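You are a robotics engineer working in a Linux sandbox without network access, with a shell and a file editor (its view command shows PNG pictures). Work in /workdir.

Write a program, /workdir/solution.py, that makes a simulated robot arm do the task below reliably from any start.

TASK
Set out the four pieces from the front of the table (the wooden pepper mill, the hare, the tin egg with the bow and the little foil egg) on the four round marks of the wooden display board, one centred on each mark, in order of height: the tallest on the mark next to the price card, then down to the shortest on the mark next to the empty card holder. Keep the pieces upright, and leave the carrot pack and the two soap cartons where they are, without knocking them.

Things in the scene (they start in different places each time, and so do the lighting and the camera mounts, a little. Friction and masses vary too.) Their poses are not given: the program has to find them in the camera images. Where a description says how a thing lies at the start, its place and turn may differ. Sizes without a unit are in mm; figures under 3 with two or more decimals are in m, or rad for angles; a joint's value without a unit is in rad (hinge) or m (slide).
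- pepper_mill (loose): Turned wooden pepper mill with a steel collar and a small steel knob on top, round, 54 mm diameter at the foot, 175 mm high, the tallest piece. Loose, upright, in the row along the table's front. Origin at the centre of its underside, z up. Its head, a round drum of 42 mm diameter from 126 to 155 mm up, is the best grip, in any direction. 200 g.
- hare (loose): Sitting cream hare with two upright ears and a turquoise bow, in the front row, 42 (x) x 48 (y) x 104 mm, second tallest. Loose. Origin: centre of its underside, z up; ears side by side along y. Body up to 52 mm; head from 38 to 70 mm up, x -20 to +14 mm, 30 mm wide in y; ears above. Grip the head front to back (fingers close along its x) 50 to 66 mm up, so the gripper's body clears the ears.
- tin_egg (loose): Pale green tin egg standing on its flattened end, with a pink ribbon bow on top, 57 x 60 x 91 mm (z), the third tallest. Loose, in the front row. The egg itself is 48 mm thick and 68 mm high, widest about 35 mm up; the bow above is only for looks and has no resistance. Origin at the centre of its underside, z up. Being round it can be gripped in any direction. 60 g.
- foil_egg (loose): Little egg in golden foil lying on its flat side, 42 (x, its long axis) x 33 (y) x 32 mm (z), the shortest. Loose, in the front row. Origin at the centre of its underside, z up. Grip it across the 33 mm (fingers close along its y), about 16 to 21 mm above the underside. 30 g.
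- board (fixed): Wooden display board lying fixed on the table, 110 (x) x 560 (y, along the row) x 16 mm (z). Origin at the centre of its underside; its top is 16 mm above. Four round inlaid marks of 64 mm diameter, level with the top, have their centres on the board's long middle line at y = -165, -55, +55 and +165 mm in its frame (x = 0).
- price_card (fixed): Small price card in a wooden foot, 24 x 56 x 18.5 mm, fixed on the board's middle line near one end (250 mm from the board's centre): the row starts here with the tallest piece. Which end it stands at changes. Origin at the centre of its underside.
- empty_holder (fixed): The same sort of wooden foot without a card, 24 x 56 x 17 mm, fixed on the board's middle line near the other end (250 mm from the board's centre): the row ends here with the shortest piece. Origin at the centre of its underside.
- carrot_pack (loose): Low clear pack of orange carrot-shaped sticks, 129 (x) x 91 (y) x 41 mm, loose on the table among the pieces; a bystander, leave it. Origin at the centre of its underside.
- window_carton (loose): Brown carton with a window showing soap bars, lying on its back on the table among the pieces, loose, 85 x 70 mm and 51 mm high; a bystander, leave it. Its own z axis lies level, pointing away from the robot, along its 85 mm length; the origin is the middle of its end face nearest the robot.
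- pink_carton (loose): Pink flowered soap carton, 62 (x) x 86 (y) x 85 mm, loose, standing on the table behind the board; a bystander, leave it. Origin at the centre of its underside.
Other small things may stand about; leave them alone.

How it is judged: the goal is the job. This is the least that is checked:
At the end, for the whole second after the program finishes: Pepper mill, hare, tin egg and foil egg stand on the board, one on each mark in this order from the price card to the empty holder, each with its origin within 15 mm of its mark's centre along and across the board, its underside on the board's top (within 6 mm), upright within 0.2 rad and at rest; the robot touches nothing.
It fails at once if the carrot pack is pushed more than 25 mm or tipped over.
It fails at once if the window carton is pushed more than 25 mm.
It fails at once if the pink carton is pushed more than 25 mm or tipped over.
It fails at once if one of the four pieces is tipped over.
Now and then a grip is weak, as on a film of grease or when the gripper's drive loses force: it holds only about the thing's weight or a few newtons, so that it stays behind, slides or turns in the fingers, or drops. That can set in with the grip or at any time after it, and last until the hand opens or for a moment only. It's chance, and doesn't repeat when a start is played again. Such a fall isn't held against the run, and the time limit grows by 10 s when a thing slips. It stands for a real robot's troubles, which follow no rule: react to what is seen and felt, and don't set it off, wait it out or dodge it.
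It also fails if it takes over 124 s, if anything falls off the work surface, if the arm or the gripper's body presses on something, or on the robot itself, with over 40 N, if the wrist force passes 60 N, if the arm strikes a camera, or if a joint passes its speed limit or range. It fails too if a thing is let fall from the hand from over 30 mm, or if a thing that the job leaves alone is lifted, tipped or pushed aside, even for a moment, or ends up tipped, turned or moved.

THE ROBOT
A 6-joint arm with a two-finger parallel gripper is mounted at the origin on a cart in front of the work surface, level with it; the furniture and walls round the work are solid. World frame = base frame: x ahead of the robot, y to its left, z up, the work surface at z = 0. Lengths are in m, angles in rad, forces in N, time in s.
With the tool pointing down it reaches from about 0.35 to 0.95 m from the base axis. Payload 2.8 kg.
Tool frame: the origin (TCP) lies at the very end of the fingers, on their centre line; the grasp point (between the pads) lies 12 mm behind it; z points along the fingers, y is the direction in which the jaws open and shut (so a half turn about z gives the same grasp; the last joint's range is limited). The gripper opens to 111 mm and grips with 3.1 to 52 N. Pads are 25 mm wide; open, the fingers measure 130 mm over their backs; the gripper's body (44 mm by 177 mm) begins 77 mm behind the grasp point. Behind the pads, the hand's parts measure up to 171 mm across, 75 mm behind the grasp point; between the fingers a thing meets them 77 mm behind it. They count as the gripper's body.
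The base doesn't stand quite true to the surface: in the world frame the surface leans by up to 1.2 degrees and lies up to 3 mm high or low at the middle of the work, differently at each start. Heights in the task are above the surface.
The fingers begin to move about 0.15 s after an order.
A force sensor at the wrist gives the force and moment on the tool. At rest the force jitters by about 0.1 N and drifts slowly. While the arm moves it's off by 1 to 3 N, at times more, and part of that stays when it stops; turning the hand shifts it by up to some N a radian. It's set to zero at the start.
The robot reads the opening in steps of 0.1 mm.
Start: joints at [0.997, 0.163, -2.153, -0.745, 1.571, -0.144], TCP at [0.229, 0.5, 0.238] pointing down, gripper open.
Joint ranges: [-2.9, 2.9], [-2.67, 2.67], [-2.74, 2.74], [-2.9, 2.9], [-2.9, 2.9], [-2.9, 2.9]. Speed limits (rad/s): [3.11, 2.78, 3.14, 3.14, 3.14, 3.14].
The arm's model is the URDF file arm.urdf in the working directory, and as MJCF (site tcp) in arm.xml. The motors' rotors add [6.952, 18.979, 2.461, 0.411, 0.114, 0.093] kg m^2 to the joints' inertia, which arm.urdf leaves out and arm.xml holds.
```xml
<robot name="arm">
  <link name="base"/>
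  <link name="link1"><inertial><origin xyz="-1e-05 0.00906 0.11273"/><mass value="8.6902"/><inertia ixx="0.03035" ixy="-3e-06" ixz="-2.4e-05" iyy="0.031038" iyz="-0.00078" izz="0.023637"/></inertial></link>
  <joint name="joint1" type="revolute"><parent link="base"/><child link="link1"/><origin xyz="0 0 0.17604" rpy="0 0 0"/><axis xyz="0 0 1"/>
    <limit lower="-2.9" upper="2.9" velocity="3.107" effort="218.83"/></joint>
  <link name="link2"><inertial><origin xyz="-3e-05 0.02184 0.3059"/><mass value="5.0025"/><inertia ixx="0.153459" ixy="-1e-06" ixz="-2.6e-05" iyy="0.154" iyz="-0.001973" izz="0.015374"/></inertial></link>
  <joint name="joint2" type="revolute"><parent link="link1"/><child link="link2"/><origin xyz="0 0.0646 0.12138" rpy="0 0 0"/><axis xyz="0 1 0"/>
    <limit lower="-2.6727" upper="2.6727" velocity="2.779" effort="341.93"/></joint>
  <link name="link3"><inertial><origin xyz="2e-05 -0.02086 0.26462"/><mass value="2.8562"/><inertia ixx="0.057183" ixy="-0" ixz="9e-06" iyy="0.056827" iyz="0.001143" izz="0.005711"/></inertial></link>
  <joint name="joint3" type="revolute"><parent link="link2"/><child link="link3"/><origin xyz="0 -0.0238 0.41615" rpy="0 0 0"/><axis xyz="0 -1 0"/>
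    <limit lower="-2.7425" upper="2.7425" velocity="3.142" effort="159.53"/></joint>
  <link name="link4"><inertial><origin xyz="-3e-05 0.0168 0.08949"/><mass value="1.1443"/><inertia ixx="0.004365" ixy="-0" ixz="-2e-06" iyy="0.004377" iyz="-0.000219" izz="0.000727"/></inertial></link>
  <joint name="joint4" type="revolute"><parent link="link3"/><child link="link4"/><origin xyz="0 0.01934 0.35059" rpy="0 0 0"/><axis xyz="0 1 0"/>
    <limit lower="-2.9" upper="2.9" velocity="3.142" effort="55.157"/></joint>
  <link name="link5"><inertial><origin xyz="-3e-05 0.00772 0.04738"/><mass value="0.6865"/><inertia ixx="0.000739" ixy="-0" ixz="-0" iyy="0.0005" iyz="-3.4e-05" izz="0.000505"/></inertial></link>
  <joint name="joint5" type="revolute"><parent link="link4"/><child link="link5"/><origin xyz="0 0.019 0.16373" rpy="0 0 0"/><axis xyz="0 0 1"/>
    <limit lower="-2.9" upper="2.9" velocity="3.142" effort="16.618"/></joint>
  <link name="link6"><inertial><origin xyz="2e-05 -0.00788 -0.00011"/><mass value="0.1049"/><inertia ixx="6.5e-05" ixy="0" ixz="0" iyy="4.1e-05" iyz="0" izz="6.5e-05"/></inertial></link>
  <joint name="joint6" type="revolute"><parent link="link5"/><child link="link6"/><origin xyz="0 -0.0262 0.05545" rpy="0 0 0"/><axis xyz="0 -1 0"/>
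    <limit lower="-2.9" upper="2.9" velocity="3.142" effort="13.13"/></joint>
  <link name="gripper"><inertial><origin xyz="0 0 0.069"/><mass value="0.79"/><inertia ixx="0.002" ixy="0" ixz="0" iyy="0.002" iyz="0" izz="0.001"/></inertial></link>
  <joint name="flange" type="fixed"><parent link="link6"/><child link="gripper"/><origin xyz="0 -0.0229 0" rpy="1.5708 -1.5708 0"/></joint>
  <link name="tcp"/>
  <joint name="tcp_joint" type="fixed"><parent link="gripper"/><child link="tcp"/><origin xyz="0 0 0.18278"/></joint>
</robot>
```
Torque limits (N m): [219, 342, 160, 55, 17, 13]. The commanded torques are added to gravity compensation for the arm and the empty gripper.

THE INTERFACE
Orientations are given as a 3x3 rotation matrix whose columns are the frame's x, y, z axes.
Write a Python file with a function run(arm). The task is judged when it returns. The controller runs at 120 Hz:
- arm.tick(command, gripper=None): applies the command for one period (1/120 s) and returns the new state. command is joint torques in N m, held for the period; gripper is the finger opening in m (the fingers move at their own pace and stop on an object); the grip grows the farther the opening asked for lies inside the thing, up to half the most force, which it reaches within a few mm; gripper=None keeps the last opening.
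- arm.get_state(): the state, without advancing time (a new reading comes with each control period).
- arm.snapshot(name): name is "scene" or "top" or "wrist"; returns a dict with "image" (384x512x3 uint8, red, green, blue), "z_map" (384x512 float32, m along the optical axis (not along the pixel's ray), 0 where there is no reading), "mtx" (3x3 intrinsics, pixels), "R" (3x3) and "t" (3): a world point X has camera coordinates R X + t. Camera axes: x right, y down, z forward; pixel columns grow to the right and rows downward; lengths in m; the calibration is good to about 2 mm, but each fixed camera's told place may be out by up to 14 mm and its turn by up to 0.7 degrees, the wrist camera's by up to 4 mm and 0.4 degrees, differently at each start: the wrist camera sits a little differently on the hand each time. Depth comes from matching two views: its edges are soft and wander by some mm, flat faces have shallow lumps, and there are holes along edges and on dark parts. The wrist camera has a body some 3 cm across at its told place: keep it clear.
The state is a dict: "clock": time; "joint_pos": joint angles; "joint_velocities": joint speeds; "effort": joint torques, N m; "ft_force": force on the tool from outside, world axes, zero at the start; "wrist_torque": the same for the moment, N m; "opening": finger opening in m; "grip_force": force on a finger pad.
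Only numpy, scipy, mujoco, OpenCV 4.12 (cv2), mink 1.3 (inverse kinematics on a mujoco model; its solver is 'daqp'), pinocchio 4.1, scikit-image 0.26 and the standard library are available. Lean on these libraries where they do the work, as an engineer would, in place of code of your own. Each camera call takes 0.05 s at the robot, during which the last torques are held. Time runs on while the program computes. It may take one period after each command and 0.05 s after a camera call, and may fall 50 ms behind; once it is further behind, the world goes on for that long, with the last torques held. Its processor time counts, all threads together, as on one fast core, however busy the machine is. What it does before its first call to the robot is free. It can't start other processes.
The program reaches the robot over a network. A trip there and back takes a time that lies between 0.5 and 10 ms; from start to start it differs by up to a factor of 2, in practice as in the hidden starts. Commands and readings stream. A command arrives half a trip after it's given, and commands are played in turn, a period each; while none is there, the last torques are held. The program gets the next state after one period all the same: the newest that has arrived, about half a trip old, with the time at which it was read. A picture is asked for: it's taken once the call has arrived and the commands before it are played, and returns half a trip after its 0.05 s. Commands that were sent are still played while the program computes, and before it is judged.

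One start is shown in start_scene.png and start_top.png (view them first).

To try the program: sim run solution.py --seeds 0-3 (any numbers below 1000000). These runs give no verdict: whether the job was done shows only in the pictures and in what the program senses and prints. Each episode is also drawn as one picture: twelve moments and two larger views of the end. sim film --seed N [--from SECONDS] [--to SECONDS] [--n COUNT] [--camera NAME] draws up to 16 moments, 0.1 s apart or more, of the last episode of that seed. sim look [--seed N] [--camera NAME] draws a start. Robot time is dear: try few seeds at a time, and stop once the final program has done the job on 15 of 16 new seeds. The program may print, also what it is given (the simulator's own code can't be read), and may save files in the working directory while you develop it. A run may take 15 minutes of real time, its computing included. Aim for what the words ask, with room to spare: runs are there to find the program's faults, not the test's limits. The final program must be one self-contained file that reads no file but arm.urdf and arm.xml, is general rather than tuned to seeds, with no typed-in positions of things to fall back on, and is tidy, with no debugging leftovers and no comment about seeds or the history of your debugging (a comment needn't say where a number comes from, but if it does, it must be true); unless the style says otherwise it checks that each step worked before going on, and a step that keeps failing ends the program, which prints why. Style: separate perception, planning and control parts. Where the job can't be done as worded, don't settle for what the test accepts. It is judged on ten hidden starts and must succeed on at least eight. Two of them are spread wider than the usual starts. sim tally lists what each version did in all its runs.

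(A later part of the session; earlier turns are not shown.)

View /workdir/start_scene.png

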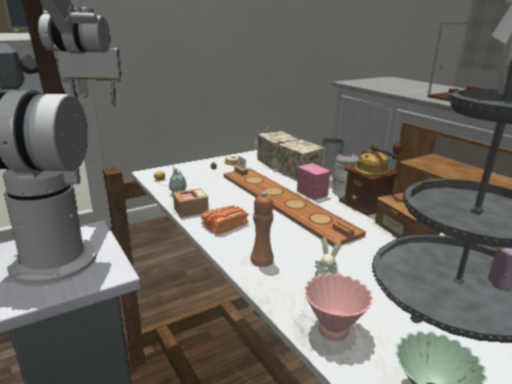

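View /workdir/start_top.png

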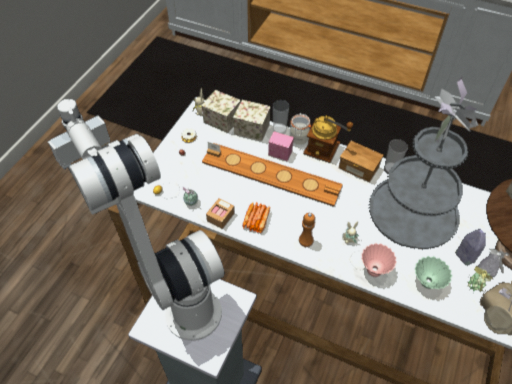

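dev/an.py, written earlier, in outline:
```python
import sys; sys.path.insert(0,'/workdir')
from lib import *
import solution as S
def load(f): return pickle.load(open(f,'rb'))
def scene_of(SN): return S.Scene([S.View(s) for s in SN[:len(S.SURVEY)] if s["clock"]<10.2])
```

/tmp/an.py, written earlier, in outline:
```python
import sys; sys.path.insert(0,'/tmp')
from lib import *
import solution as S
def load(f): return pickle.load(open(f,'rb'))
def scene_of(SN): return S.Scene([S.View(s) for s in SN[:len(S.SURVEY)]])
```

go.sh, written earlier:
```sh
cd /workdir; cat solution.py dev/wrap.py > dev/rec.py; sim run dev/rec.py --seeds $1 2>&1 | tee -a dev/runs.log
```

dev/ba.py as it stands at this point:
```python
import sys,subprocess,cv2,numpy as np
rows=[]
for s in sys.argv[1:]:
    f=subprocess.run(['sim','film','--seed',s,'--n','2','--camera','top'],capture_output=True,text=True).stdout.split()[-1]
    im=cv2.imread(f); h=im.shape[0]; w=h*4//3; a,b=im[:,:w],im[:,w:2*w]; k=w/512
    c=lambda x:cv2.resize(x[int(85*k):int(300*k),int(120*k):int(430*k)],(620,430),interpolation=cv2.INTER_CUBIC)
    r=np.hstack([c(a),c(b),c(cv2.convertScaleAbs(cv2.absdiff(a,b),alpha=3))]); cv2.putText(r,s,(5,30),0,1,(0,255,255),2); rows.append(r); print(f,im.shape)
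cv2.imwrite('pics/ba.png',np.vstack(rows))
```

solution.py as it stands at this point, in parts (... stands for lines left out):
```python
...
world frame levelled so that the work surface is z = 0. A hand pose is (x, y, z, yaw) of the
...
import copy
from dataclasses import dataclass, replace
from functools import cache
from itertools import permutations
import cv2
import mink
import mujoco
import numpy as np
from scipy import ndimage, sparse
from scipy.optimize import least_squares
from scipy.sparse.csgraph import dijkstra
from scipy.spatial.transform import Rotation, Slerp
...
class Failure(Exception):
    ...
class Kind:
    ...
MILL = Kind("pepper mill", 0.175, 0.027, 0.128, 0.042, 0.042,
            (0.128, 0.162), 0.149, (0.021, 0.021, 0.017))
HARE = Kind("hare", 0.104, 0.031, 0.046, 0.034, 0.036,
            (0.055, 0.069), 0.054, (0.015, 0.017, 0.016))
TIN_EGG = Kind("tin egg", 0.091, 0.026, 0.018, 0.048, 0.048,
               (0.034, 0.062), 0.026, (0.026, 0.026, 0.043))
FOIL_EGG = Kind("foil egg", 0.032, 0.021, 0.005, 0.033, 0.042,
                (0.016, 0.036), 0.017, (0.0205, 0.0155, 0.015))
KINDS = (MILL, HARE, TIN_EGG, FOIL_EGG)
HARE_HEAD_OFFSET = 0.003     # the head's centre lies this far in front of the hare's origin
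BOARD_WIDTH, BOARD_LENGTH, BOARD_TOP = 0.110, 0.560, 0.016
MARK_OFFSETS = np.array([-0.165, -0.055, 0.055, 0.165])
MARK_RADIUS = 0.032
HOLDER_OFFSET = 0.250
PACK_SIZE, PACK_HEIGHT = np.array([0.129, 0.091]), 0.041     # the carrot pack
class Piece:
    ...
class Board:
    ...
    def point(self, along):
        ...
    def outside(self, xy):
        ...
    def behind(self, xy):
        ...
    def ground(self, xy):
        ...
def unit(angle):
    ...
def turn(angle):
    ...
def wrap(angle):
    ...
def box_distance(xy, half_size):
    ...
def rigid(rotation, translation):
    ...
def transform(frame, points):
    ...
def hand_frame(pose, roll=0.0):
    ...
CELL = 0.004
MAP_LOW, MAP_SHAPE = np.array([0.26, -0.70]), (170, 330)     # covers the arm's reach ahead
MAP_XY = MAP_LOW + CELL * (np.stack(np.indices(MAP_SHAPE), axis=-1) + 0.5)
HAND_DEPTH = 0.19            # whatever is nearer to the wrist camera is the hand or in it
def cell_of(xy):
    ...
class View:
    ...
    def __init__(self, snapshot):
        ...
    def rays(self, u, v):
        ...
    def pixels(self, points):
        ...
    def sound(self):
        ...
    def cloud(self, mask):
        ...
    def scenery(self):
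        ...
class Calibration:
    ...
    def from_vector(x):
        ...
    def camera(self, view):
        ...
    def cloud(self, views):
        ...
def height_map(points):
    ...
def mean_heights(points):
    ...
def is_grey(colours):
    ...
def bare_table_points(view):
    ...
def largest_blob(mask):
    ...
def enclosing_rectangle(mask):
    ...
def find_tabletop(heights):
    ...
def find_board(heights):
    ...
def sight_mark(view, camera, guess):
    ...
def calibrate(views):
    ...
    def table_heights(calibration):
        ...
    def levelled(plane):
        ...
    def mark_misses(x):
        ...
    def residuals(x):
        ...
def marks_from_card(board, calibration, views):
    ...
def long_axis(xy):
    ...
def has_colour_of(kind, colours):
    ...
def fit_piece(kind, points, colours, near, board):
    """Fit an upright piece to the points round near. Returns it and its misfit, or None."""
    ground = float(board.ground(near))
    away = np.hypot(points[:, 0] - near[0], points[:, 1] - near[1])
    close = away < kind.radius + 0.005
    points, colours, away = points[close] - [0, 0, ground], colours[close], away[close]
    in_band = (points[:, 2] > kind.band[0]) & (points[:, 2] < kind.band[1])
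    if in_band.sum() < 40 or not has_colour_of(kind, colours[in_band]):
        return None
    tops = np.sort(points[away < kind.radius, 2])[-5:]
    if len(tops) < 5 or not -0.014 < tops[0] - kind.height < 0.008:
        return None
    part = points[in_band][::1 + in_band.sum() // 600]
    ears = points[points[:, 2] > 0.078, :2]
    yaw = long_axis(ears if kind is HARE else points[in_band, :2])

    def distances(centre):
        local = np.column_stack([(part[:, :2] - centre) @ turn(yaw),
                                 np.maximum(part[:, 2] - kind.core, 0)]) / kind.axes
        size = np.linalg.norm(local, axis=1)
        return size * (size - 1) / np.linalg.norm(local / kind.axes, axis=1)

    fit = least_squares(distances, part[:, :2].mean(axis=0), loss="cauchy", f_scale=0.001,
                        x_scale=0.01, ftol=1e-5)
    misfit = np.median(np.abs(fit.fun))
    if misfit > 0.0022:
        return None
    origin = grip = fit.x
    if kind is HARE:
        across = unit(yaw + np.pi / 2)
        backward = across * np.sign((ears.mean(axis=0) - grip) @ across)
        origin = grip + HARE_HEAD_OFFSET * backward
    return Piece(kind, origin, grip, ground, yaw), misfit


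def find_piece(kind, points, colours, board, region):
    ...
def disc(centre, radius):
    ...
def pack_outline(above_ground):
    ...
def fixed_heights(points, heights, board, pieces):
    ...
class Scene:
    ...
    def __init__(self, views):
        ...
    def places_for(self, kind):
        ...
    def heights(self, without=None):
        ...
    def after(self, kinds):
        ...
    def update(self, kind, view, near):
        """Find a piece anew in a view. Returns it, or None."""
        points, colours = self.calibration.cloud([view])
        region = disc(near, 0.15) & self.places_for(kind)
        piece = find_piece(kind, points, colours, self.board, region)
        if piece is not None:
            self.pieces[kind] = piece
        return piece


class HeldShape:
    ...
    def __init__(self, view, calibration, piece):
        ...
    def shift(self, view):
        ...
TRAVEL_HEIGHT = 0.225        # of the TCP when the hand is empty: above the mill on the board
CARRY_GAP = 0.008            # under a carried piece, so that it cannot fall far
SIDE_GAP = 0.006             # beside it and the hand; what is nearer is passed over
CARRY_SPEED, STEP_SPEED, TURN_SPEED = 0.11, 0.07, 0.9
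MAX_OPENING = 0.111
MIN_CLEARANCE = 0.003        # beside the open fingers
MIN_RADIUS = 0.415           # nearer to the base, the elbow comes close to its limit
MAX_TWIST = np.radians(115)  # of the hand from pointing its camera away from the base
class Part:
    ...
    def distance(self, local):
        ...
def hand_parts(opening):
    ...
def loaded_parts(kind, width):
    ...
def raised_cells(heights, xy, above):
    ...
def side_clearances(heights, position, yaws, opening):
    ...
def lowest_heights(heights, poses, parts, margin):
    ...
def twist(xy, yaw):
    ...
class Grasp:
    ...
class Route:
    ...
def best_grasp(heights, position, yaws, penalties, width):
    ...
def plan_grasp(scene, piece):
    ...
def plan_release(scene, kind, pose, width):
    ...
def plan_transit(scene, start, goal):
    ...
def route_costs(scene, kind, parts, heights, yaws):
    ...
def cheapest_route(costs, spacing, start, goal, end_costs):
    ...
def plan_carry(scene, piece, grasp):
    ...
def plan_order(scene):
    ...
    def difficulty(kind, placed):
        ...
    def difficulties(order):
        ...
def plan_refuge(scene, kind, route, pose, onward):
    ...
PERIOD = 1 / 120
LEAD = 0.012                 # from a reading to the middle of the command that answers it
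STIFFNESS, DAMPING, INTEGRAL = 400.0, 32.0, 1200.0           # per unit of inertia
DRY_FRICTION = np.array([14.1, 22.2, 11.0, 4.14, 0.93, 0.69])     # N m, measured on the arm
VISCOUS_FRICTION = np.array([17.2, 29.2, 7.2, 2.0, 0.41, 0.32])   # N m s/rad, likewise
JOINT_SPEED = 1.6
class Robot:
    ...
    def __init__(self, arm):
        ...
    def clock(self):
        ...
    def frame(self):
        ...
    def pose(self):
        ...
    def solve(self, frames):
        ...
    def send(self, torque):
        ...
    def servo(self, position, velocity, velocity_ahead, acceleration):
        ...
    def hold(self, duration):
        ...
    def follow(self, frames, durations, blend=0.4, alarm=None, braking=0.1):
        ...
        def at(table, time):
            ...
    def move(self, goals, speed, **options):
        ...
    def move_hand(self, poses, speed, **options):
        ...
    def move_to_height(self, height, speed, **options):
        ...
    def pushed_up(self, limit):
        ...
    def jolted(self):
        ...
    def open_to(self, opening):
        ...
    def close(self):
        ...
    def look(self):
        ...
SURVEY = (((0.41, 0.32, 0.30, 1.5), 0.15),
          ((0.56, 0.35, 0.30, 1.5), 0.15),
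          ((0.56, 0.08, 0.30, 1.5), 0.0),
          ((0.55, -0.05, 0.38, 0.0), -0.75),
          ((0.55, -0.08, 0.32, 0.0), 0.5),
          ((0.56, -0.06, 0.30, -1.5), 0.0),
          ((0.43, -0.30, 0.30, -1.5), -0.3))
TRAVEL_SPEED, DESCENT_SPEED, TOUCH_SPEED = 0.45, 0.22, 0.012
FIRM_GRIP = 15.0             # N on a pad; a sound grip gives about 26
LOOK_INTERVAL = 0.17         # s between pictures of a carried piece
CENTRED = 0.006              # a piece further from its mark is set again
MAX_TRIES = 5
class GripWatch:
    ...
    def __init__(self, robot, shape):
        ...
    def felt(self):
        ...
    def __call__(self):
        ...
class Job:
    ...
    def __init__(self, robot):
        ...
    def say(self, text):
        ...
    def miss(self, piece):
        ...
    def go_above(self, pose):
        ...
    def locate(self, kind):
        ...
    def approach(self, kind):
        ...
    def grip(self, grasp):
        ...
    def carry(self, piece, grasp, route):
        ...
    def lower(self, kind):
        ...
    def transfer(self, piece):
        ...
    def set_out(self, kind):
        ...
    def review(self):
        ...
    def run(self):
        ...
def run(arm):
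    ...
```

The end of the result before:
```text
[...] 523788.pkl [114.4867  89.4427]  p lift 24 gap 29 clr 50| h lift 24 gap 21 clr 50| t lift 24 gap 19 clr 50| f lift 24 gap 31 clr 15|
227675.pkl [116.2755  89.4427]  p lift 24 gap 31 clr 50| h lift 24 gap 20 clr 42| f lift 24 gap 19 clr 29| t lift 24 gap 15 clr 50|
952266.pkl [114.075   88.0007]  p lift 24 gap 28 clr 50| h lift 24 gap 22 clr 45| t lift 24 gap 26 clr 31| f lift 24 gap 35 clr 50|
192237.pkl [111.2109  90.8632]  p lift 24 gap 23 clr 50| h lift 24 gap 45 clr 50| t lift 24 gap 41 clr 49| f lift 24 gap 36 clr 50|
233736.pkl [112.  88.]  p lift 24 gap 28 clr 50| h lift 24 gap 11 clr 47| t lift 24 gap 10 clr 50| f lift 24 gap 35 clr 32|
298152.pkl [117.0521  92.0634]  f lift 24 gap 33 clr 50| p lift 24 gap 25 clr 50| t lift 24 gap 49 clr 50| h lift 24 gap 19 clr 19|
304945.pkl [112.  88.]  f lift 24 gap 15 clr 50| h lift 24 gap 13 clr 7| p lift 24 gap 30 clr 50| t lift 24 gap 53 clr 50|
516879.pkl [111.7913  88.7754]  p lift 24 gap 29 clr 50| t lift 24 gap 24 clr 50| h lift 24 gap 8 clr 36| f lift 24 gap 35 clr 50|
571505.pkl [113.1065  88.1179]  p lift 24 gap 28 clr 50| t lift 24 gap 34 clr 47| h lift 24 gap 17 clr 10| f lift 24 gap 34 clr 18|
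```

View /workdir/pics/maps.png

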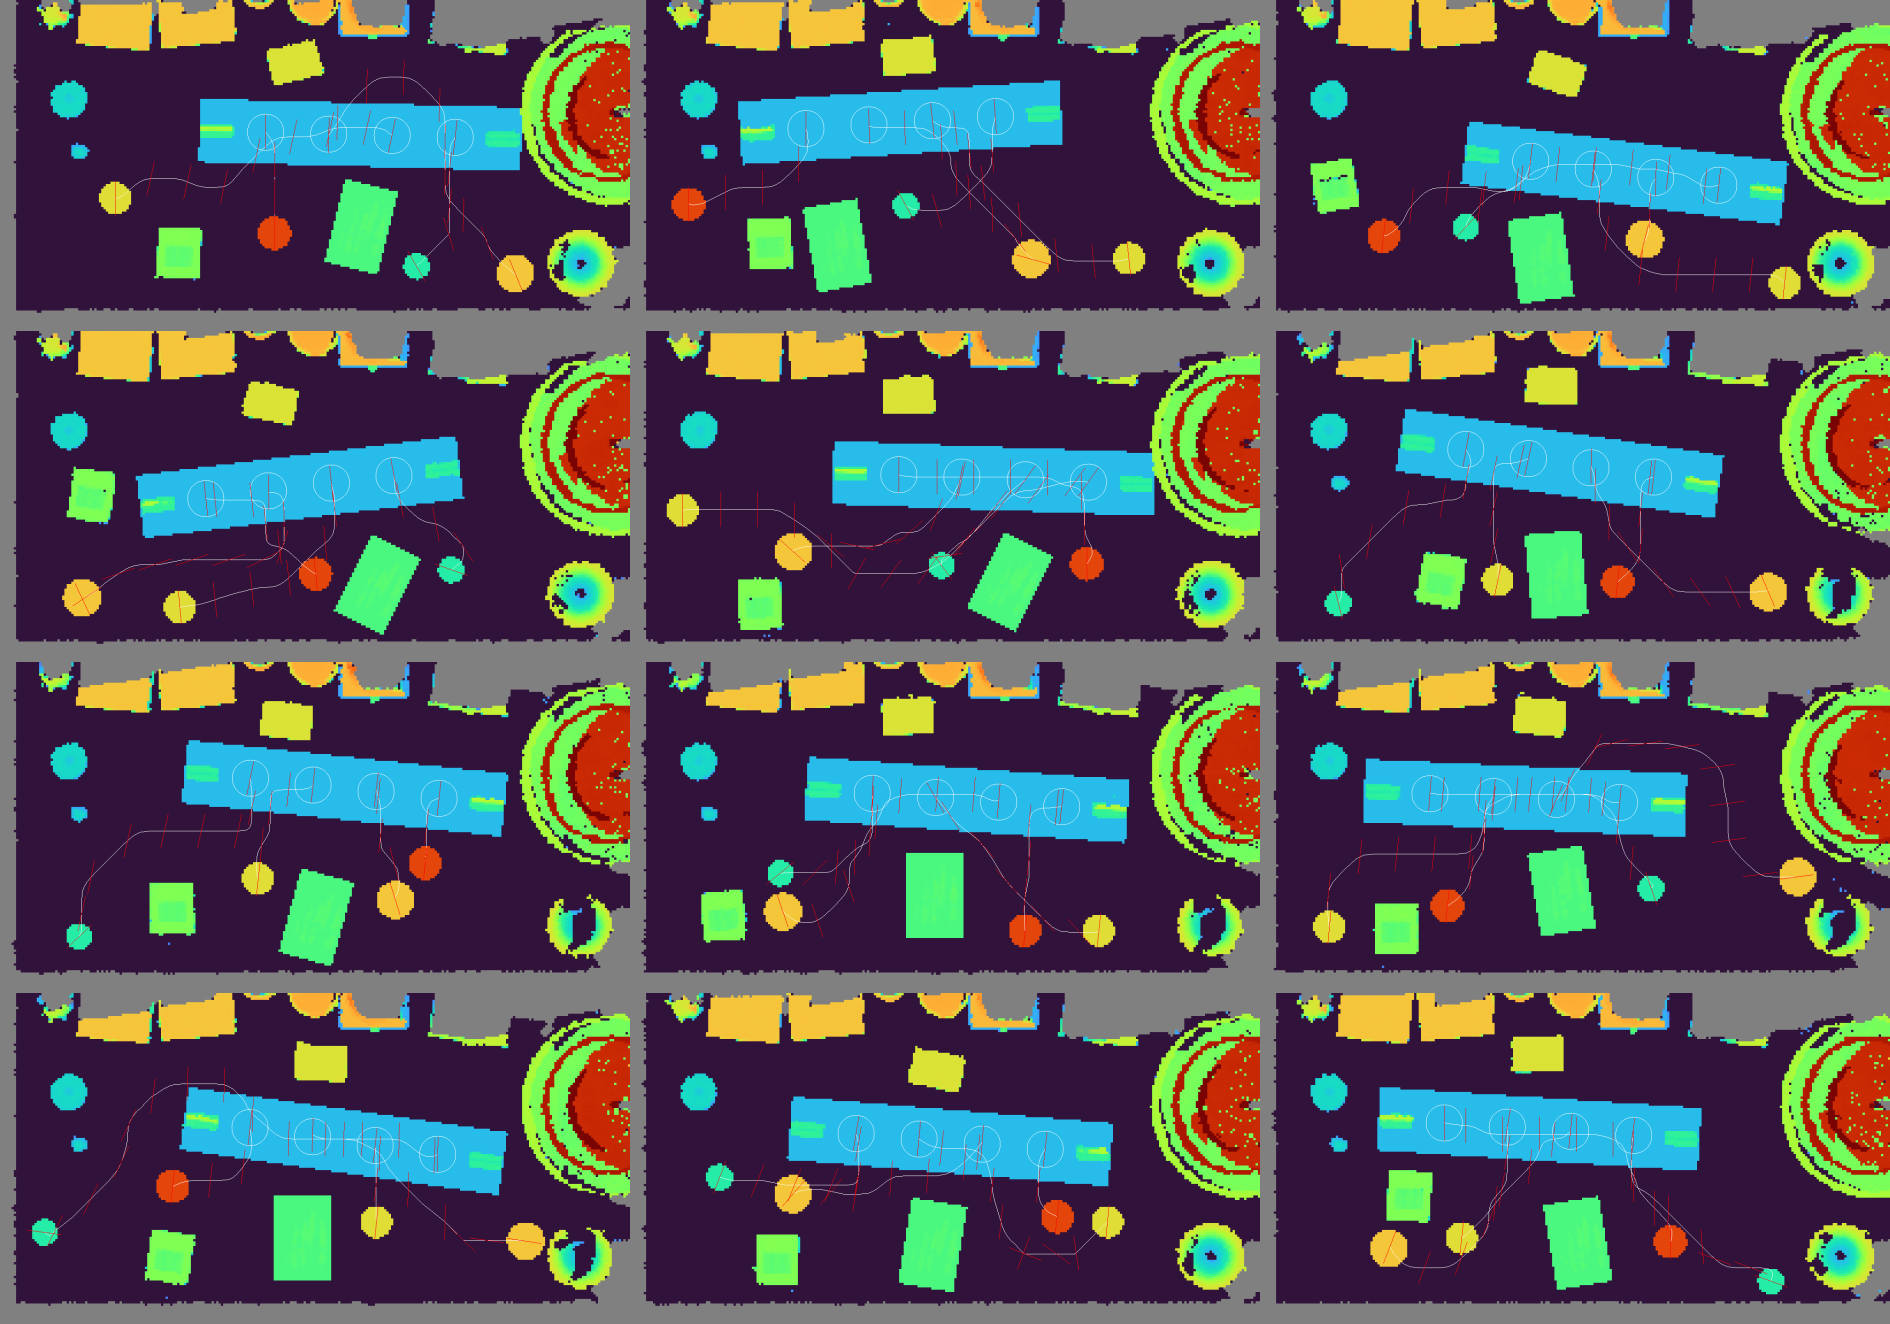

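```bash
cd /workdir; md5sum solution.py; sim run solution.py --seeds 1000,2000,2001,2002 | tee dev/final2.log
cat > dev/ba.py <<'E'
import sys,subprocess,cv2,numpy as np
rows=[]
for s in sys.argv[1:]:
    r=[]
    for cam,box in (('top',(85,300,120,430)),('scene',(120,335,110,420))):
        f=subprocess.run(['sim','film','--seed',s,'--n','2','--camera',cam],capture_output=True,text=True).stdout.split()[-1]
        im=cv2.imread(f); a,b=im[:,:600],im[:,600:]; k=600/512
        c=lambda x:cv2.resize(x[int(box[0]*k):int(box[1]*k),int(box[2]*k):int(box[3]*k)],(500,347),interpolation=cv2.INTER_CUBIC)
        ch=lambda x:(x+8.)/(x+8.).sum(2,keepdims=True)
        d=np.abs(ch(a)-ch(b)).sum(2); o=(cv2.cvtColor(cv2.cvtColor(a,cv2.COLOR_BGR2GRAY),cv2.COLOR_GRAY2BGR)*.5).astype(np.uint8); o[d>.09]=(0,255,255)
        r+=[c(b),c(o)]
    r=np.hstack(r); cv2.putText(r,s,(5,30),0,1,(0,0,255),2); rows.append(r)
cv2.imwrite('pics/ba.png',np.vstack(rows))
E
python dev/ba.py 1000 2000 2001 2002
```

View /workdir/pics/ba.png

```text
dad27e2b45f6c75fbb15318c4f25ad00  solution.py
seed 1000: ran (69.98 s, 5.58 s of it while the program computed)
  peaks (forces smoothed over 0.04 s; joint_speed as a share of its limit): {'wrist_N': 3.41, 'joint_speed': 0.51}
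  printed:
     25.7 s  pepper mill: 0.2 mm from its mark's centre
     39.2 s  foil egg: 0.8 mm from its mark's centre
     56.4 s  tin egg: 0.3 mm from its mark's centre
     67.1 s  hare: 0.7 mm from its mark's centre
    All four pieces stand on their marks.
seed 2000: ran (33.32 s, 5.69 s of it while the program computed)
  peaks (forces smoothed over 0.04 s; joint_speed as a share of its limit): {'wrist_N': 3.26, 'joint_speed': 0.51}
  printed:
     27.5 s  pepper mill: 0.1 mm from its mark's centre
    Stopped: the foil egg is not to be seen standing upright.
seed 2001: ran (78.62 s, 6.02 s of it while the program computed)
  peaks (forces smoothed over 0.04 s; joint_speed as a share of its limit): {'wrist_N': 4.29, 'joint_speed': 0.51}
  printed:
     27.5 s  pepper mill: 0.2 mm from its mark's centre
     43.4 s  hare: 0.5 mm from its mark's centre
     55.6 s  foil egg: 0.6 mm from its mark's centre
     68.9 s  tin egg: the grip is weak
     75.7 s  tin egg: 0.2 mm from its mark's centre
    All four pieces stand on their marks.
seed 2002: ran (67.78 s, 4.14 s of it while the program computed)
  peaks (forces smoothed over 0.04 s; joint_speed as a share of its limit): {'wrist_N': 3.26, 'joint_speed': 0.51}
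  printed:
     23.4 s  tin egg: 0.6 mm from its mark's centre
     29.0 s  pepper mill: the grip is weak
     37.8 s  pepper mill: 0.3 mm from its mark's centre
     50.6 s  hare: 1.2 mm from its mark's centre
     65.0 s  foil egg: 0.6 mm from its mark's centre
    All four pieces stand on their marks.
seed 1000 drawn, picture: /workdir/pics/film_28_1000.png
seed 2000 drawn, picture: /workdir/pics/film_28_2000.png
seed 2001 drawn, picture: /workdir/pics/film_28_2001.png
seed 2002 drawn, picture: /workdir/pics/film_28_2002.png
4 run
```

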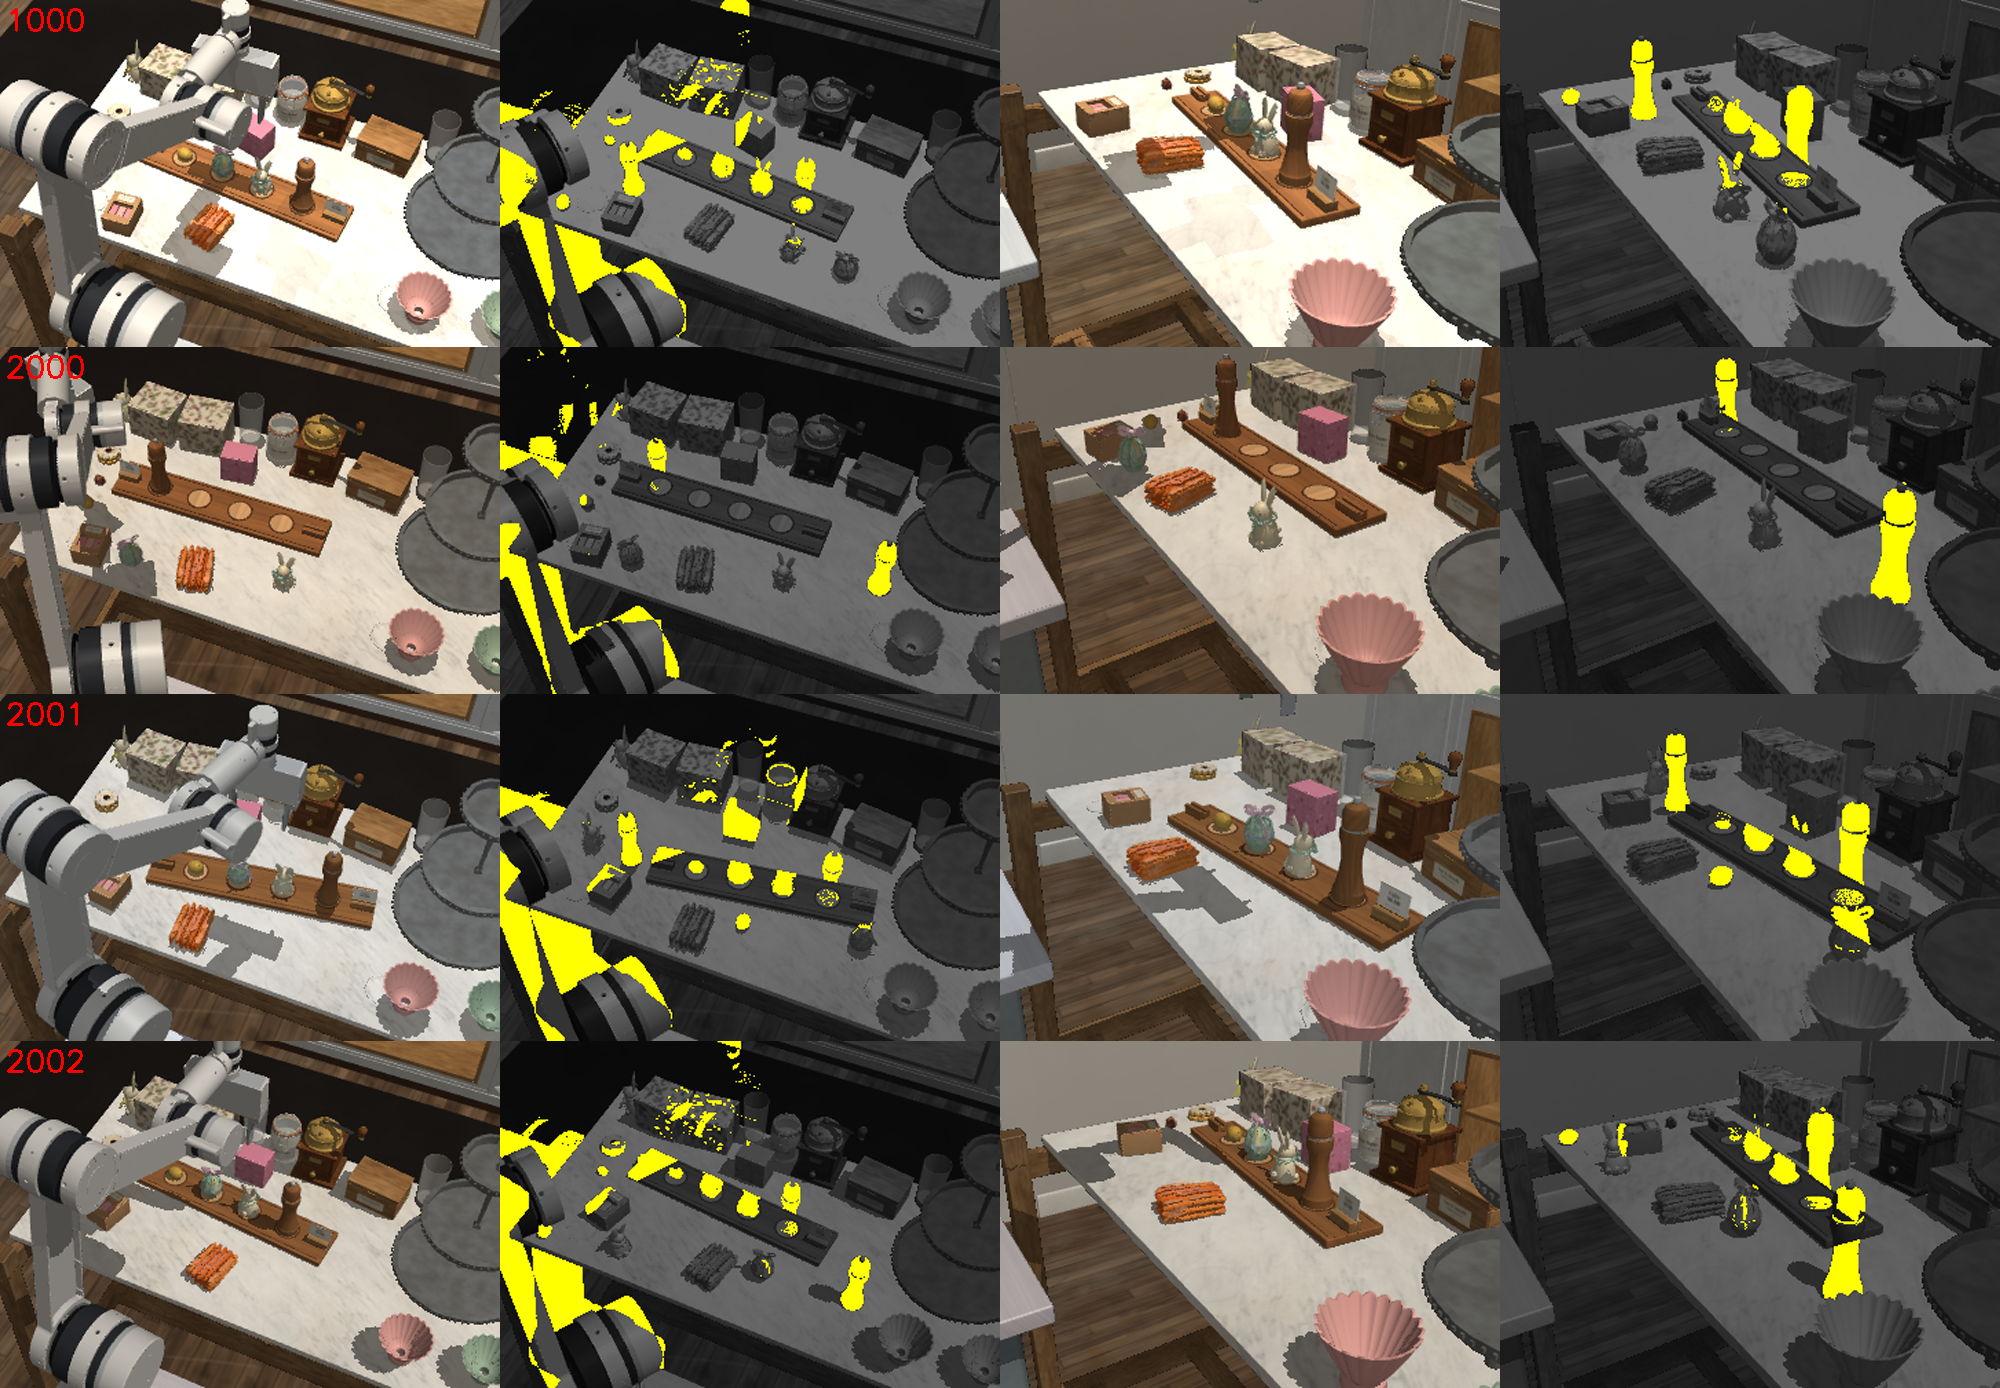

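```bash
cd /workdir; sim film --seed 2000 --from 29.5 --to 33.3 --n 4 --camera wrist; bash dev/go.sh 2000
```

```text
picture: /workdir/pics/part_22_2000.png
seed 2000: ran (33.16 s, 5.47 s of it while the program computed)
  peaks (forces smoothed over 0.04 s; joint_speed as a share of its limit): {'wrist_N': 3.26, 'joint_speed': 0.51}
  printed:
     27.4 s  pepper mill: 0.2 mm from its mark's centre
    Stopped: the foil egg is not to be seen standing upright.
    /workdir/data/r_1799220252701.pkl
seed 2000 drawn, picture: /workdir/pics/film_29_2000.png
1 run
```

```bash
cd /workdir; cat > dev/v19.py <<'E'
from an import *
L,SN,EV=load('data/r_1799220252701.pkl'); sc=scene_of(SN); k=S.FOIL_EGG; p=sc.pieces[k]; print(p.origin)
for s in [[S.View(x) for x in SN[:7]]]+[[S.View(x)] for x in SN[-3:]]:
    P,C=sc.calibration.cloud(s); d=np.linalg.norm(P[:,:2]-p.grip,axis=1); b=(d<.026)&(P[:,2]>.016)&(P[:,2]<.036); c=np.median(C[b],0)
    print(b.sum(),c,c[0]/c[1],c[1]/c[2],np.sort(P[d<.021,2])[-5:],S.fit_piece(k,P,C,p.grip,sc.board) is not None,'table',np.median(C[abs(P[:,2])<.003],0))
cv2.imwrite('pics/z.png',np.hstack([x['image'][...,::-1] for x in SN[-3:]]))
E
python dev/v19.py
```

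View /workdir/pics/z.png

```text
[0.5116 0.3707]
1006 [168. 137.  86.] 1.2262773722627738 1.5930232558139534 [0.0333 0.0334 0.0337 0.0339 0.0347] True table [207. 197. 182.]
644 [126. 113.  94.] 1.1150442477876106 1.202127659574468 [0.0325 0.0325 0.0325 0.0329 0.0338] False table [202. 192. 177.]
512 [129. 116.  96.] 1.1120689655172413 1.2083333333333333 [0.0335 0.0336 0.0336 0.0337 0.0339] False table [206. 196. 180.]
522 [138. 124. 105.] 1.1129032258064515 1.180952380952381 [0.0331 0.0331 0.0332 0.0335 0.0339] False table [219. 207. 190.]
```

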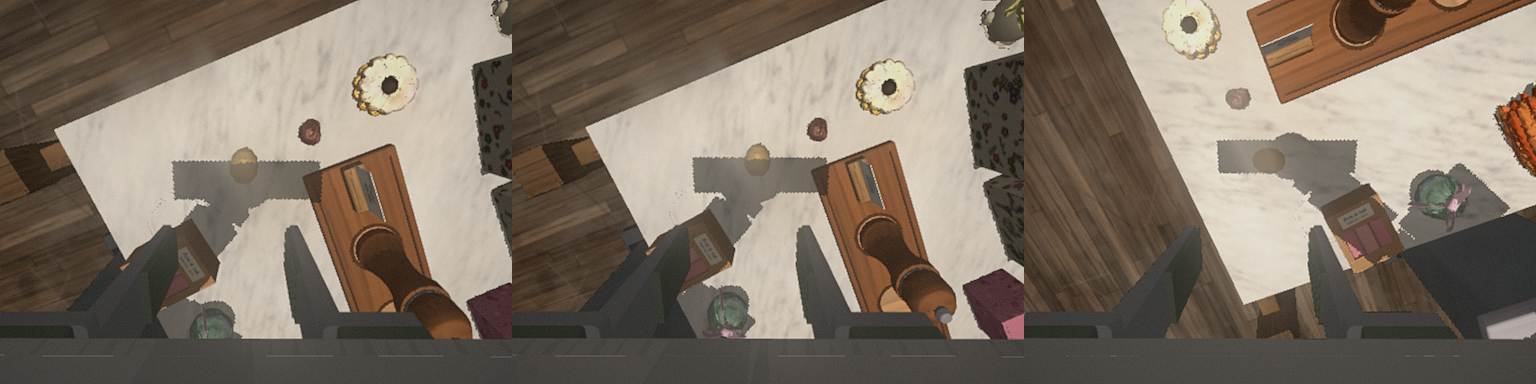

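```bash
cd /workdir; python - <<'E'
s=open('solution.py').read()
def rep(a,b):
    global s
    assert s.count(a)==1,(s.count(a),a)
    s=s.replace(a,b)
rep('''    if in_band.sum() < 40 or not has_colour_of(kind, colours[in_band]):
        return None
    tops = np.sort(points[away < kind.radius, 2])[-5:]
    if len(tops) < 5 or not -0.014 < tops[0] - kind.height < 0.008:
        return None
''','''    tops = np.sort(points[away < kind.radius, 2])[-5:]
    if in_band.sum() < 40 or len(tops) < 5 or not 0.86 * kind.height < tops[0] < kind.height + 0.008:
        return None
''')
rep('''    misfit = np.median(np.abs(fit.fun))
''','''    misfit = np.median(np.abs(fit.fun))
    if not has_colour_of(kind, colours[in_band]):
        misfit += 0.0006                         # only a little, as glare can wash colours out
''')
open('solution.py','w').write(s)
E
cat > dev/v20.py <<'E'
from an import *
ofp=S.fit_piece; worst={k.name:[] for k in S.KINDS}; dec=[]
for f in sorted(glob.glob('old/r_*')+glob.glob('data/r_*')):
    L,SN,EV=load(f); n=EV[0][2]+1; V=[S.View(s) for s in SN[:n]]; sc=S.Scene(V); P,C=sc.calibration.cloud(V)
    def scan(k,P,C,truth,tag):
        got=[]
        def fp(*a):
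            r=ofp(*a)
            if r: (got.append(r[1]) if np.linalg.norm(r[0].origin-truth)<.005 else dec.append((f[-10:],tag,k.name,r[0].origin.round(2),round(r[1]*1e3,2))))
            return r
        S.fit_piece=fp; S.find_piece(k,P,C,sc.board,sc.tabletop); S.fit_piece=ofp; worst[k.name].append(min(got)*1e3 if got else 99)
    for k in S.KINDS: scan(k,P,C,sc.pieces[k].origin,'survey')
    for e in EV:
        if e[1]=='locate' and 'image' in SN[e[2]]: scan([k for k in S.KINDS if k.name==e[4][0]][0],*sc.calibration.cloud([S.View(SN[e[2]])]),e[4][1],'close')
    if f.endswith('252701.pkl'):
        for s in SN[-3:]: print('glare',sc.update(S.FOIL_EGG,S.View(s),sc.pieces[S.FOIL_EGG].origin).origin)
for k,v in worst.items(): print(k,len(v),np.percentile(v,[50,90,100]))
for d in dec: print(d)
E
OMP_NUM_THREADS=1 OPENBLAS_NUM_THREADS=1 python dev/v20.py
```

```text
glare [0.5119 0.3707]
glare [0.5114 0.3707]
glare [0.512  0.3713]
pepper mill 54 [0.4512 0.5739 0.6563]
hare 50 [0.4792 0.6159 0.7047]
tin egg 41 [0.8496 1.0642 1.1539]
foil egg 41 [0.4802 0.6026 0.7788]
('471965.pkl', 'survey', 'tin egg', array([ 0.38, -0.38]), np.float64(1.73))
('471965.pkl', 'survey', 'tin egg', array([ 0.38, -0.38]), np.float64(1.73))
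('471965.pkl', 'close', 'tin egg', array([0.45, 0.04]), np.float64(1.54))
('471965.pkl', 'close', 'tin egg', array([0.45, 0.04]), np.float64(1.54))
('512898.pkl', 'close', 'foil egg', array([ 0.56, -0.17]), np.float64(2.03))
('512898.pkl', 'close', 'foil egg', array([ 0.56, -0.17]), np.float64(2.03))
('192237.pkl', 'survey', 'pepper mill', array([ 0.84, -0.08]), np.float64(1.24))
('192237.pkl', 'close', 'tin egg', array([ 0.64, -0.14]), np.float64(1.72))
('298152.pkl', 'close', 'foil egg', array([0.49, 0.02]), np.float64(1.82))
('304945.pkl', 'close', 'tin egg', array([ 0.43, -0.4 ]), np.float64(1.91))
('304945.pkl', 'close', 'tin egg', array([ 0.43, -0.4 ]), np.float64(1.91))
```

```bash
cd /workdir; python - <<'E'
s=open('solution.py').read()
a="region = disc(near, 0.15) & self.places_for(kind)"
assert s.count(a)==1
open('solution.py','w').write(s.replace(a,a+" & (self.fixed <= BOARD_TOP)"))
E
cat > dev/v21.py <<'E'
from an import *
n=bad=0
for f in sorted(glob.glob('old/r_*')+glob.glob('data/r_*')):
    L,SN,EV=load(f); sc=S.Scene([S.View(s) for s in SN[:EV[0][2]+1]])
    for e in EV:
        if e[1]=='locate':
            p=sc.update([k for k in S.KINDS if k.name==e[4][0]][0],S.View(SN[e[2]]),e[4][1]); n+=1; bad+= p is None or np.linalg.norm(p.origin-e[4][1])>.002
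print(n,bad)
E
OMP_NUM_THREADS=1 OPENBLAS_NUM_THREADS=1 python dev/v21.py; md5sum solution.py; sim run solution.py --seeds 3000-3003 | tee dev/final3.log; python dev/ba.py 3000 3001 3002 3003
```

View /workdir/pics/ba.png

```text
122 0
5d414833598a3fd0ecbc3a4c3b32fc97  solution.py
seed 3000: ran (70.03 s, 5.59 s of it while the program computed)
  peaks (forces smoothed over 0.04 s; joint_speed as a share of its limit): {'wrist_N': 4.41, 'joint_speed': 0.51}
  printed:
     20.7 s  tin egg: the grip is weak
     31.6 s  tin egg: 1.2 mm from its mark's centre
     44.0 s  hare: 0.4 mm from its mark's centre
     55.8 s  pepper mill: 1.0 mm from its mark's centre
     67.0 s  foil egg: 1.8 mm from its mark's centre
    All four pieces stand on their marks.
seed 3001: ran (63.38 s, 5.99 s of it while the program computed)
  peaks (forces smoothed over 0.04 s; joint_speed as a share of its limit): {'wrist_N': 3.45, 'joint_speed': 0.51}
  printed:
     23.9 s  pepper mill: 0.2 mm from its mark's centre
     36.5 s  hare: 0.7 mm from its mark's centre
     47.0 s  foil egg: 0.8 mm from its mark's centre
     60.5 s  tin egg: 0.7 mm from its mark's centre
    All four pieces stand on their marks.
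seed 3002: ran (61.82 s, 1.95 s of it while the program computed)
  peaks (forces smoothed over 0.04 s; joint_speed as a share of its limit): {'wrist_N': 3.62, 'joint_speed': 0.51}
  printed:
     22.8 s  pepper mill: 0.2 mm from its mark's centre
     35.8 s  hare: 0.3 mm from its mark's centre
     47.7 s  tin egg: 0.4 mm from its mark's centre
     58.6 s  foil egg: 0.7 mm from its mark's centre
    All four pieces stand on their marks.
seed 3003: ran (68.17 s, 5.22 s of it while the program computed)
  peaks (forces smoothed over 0.04 s; joint_speed as a share of its limit): {'wrist_N': 3.87, 'joint_speed': 0.51}
  printed:
     27.2 s  foil egg: 0.1 mm from its mark's centre
     39.0 s  hare: 0.4 mm from its mark's centre
     49.1 s  pepper mill: 0.2 mm from its mark's centre
     65.2 s  tin egg: 0.7 mm from its mark's centre
    All four pieces stand on their marks.
seed 3000 drawn, picture: /workdir/pics/film_33_3000.png
seed 3001 drawn, picture: /workdir/pics/film_33_3001.png
seed 3002 drawn, picture: /workdir/pics/film_33_3002.png
seed 3003 drawn, picture: /workdir/pics/film_33_3003.png
4 run
```

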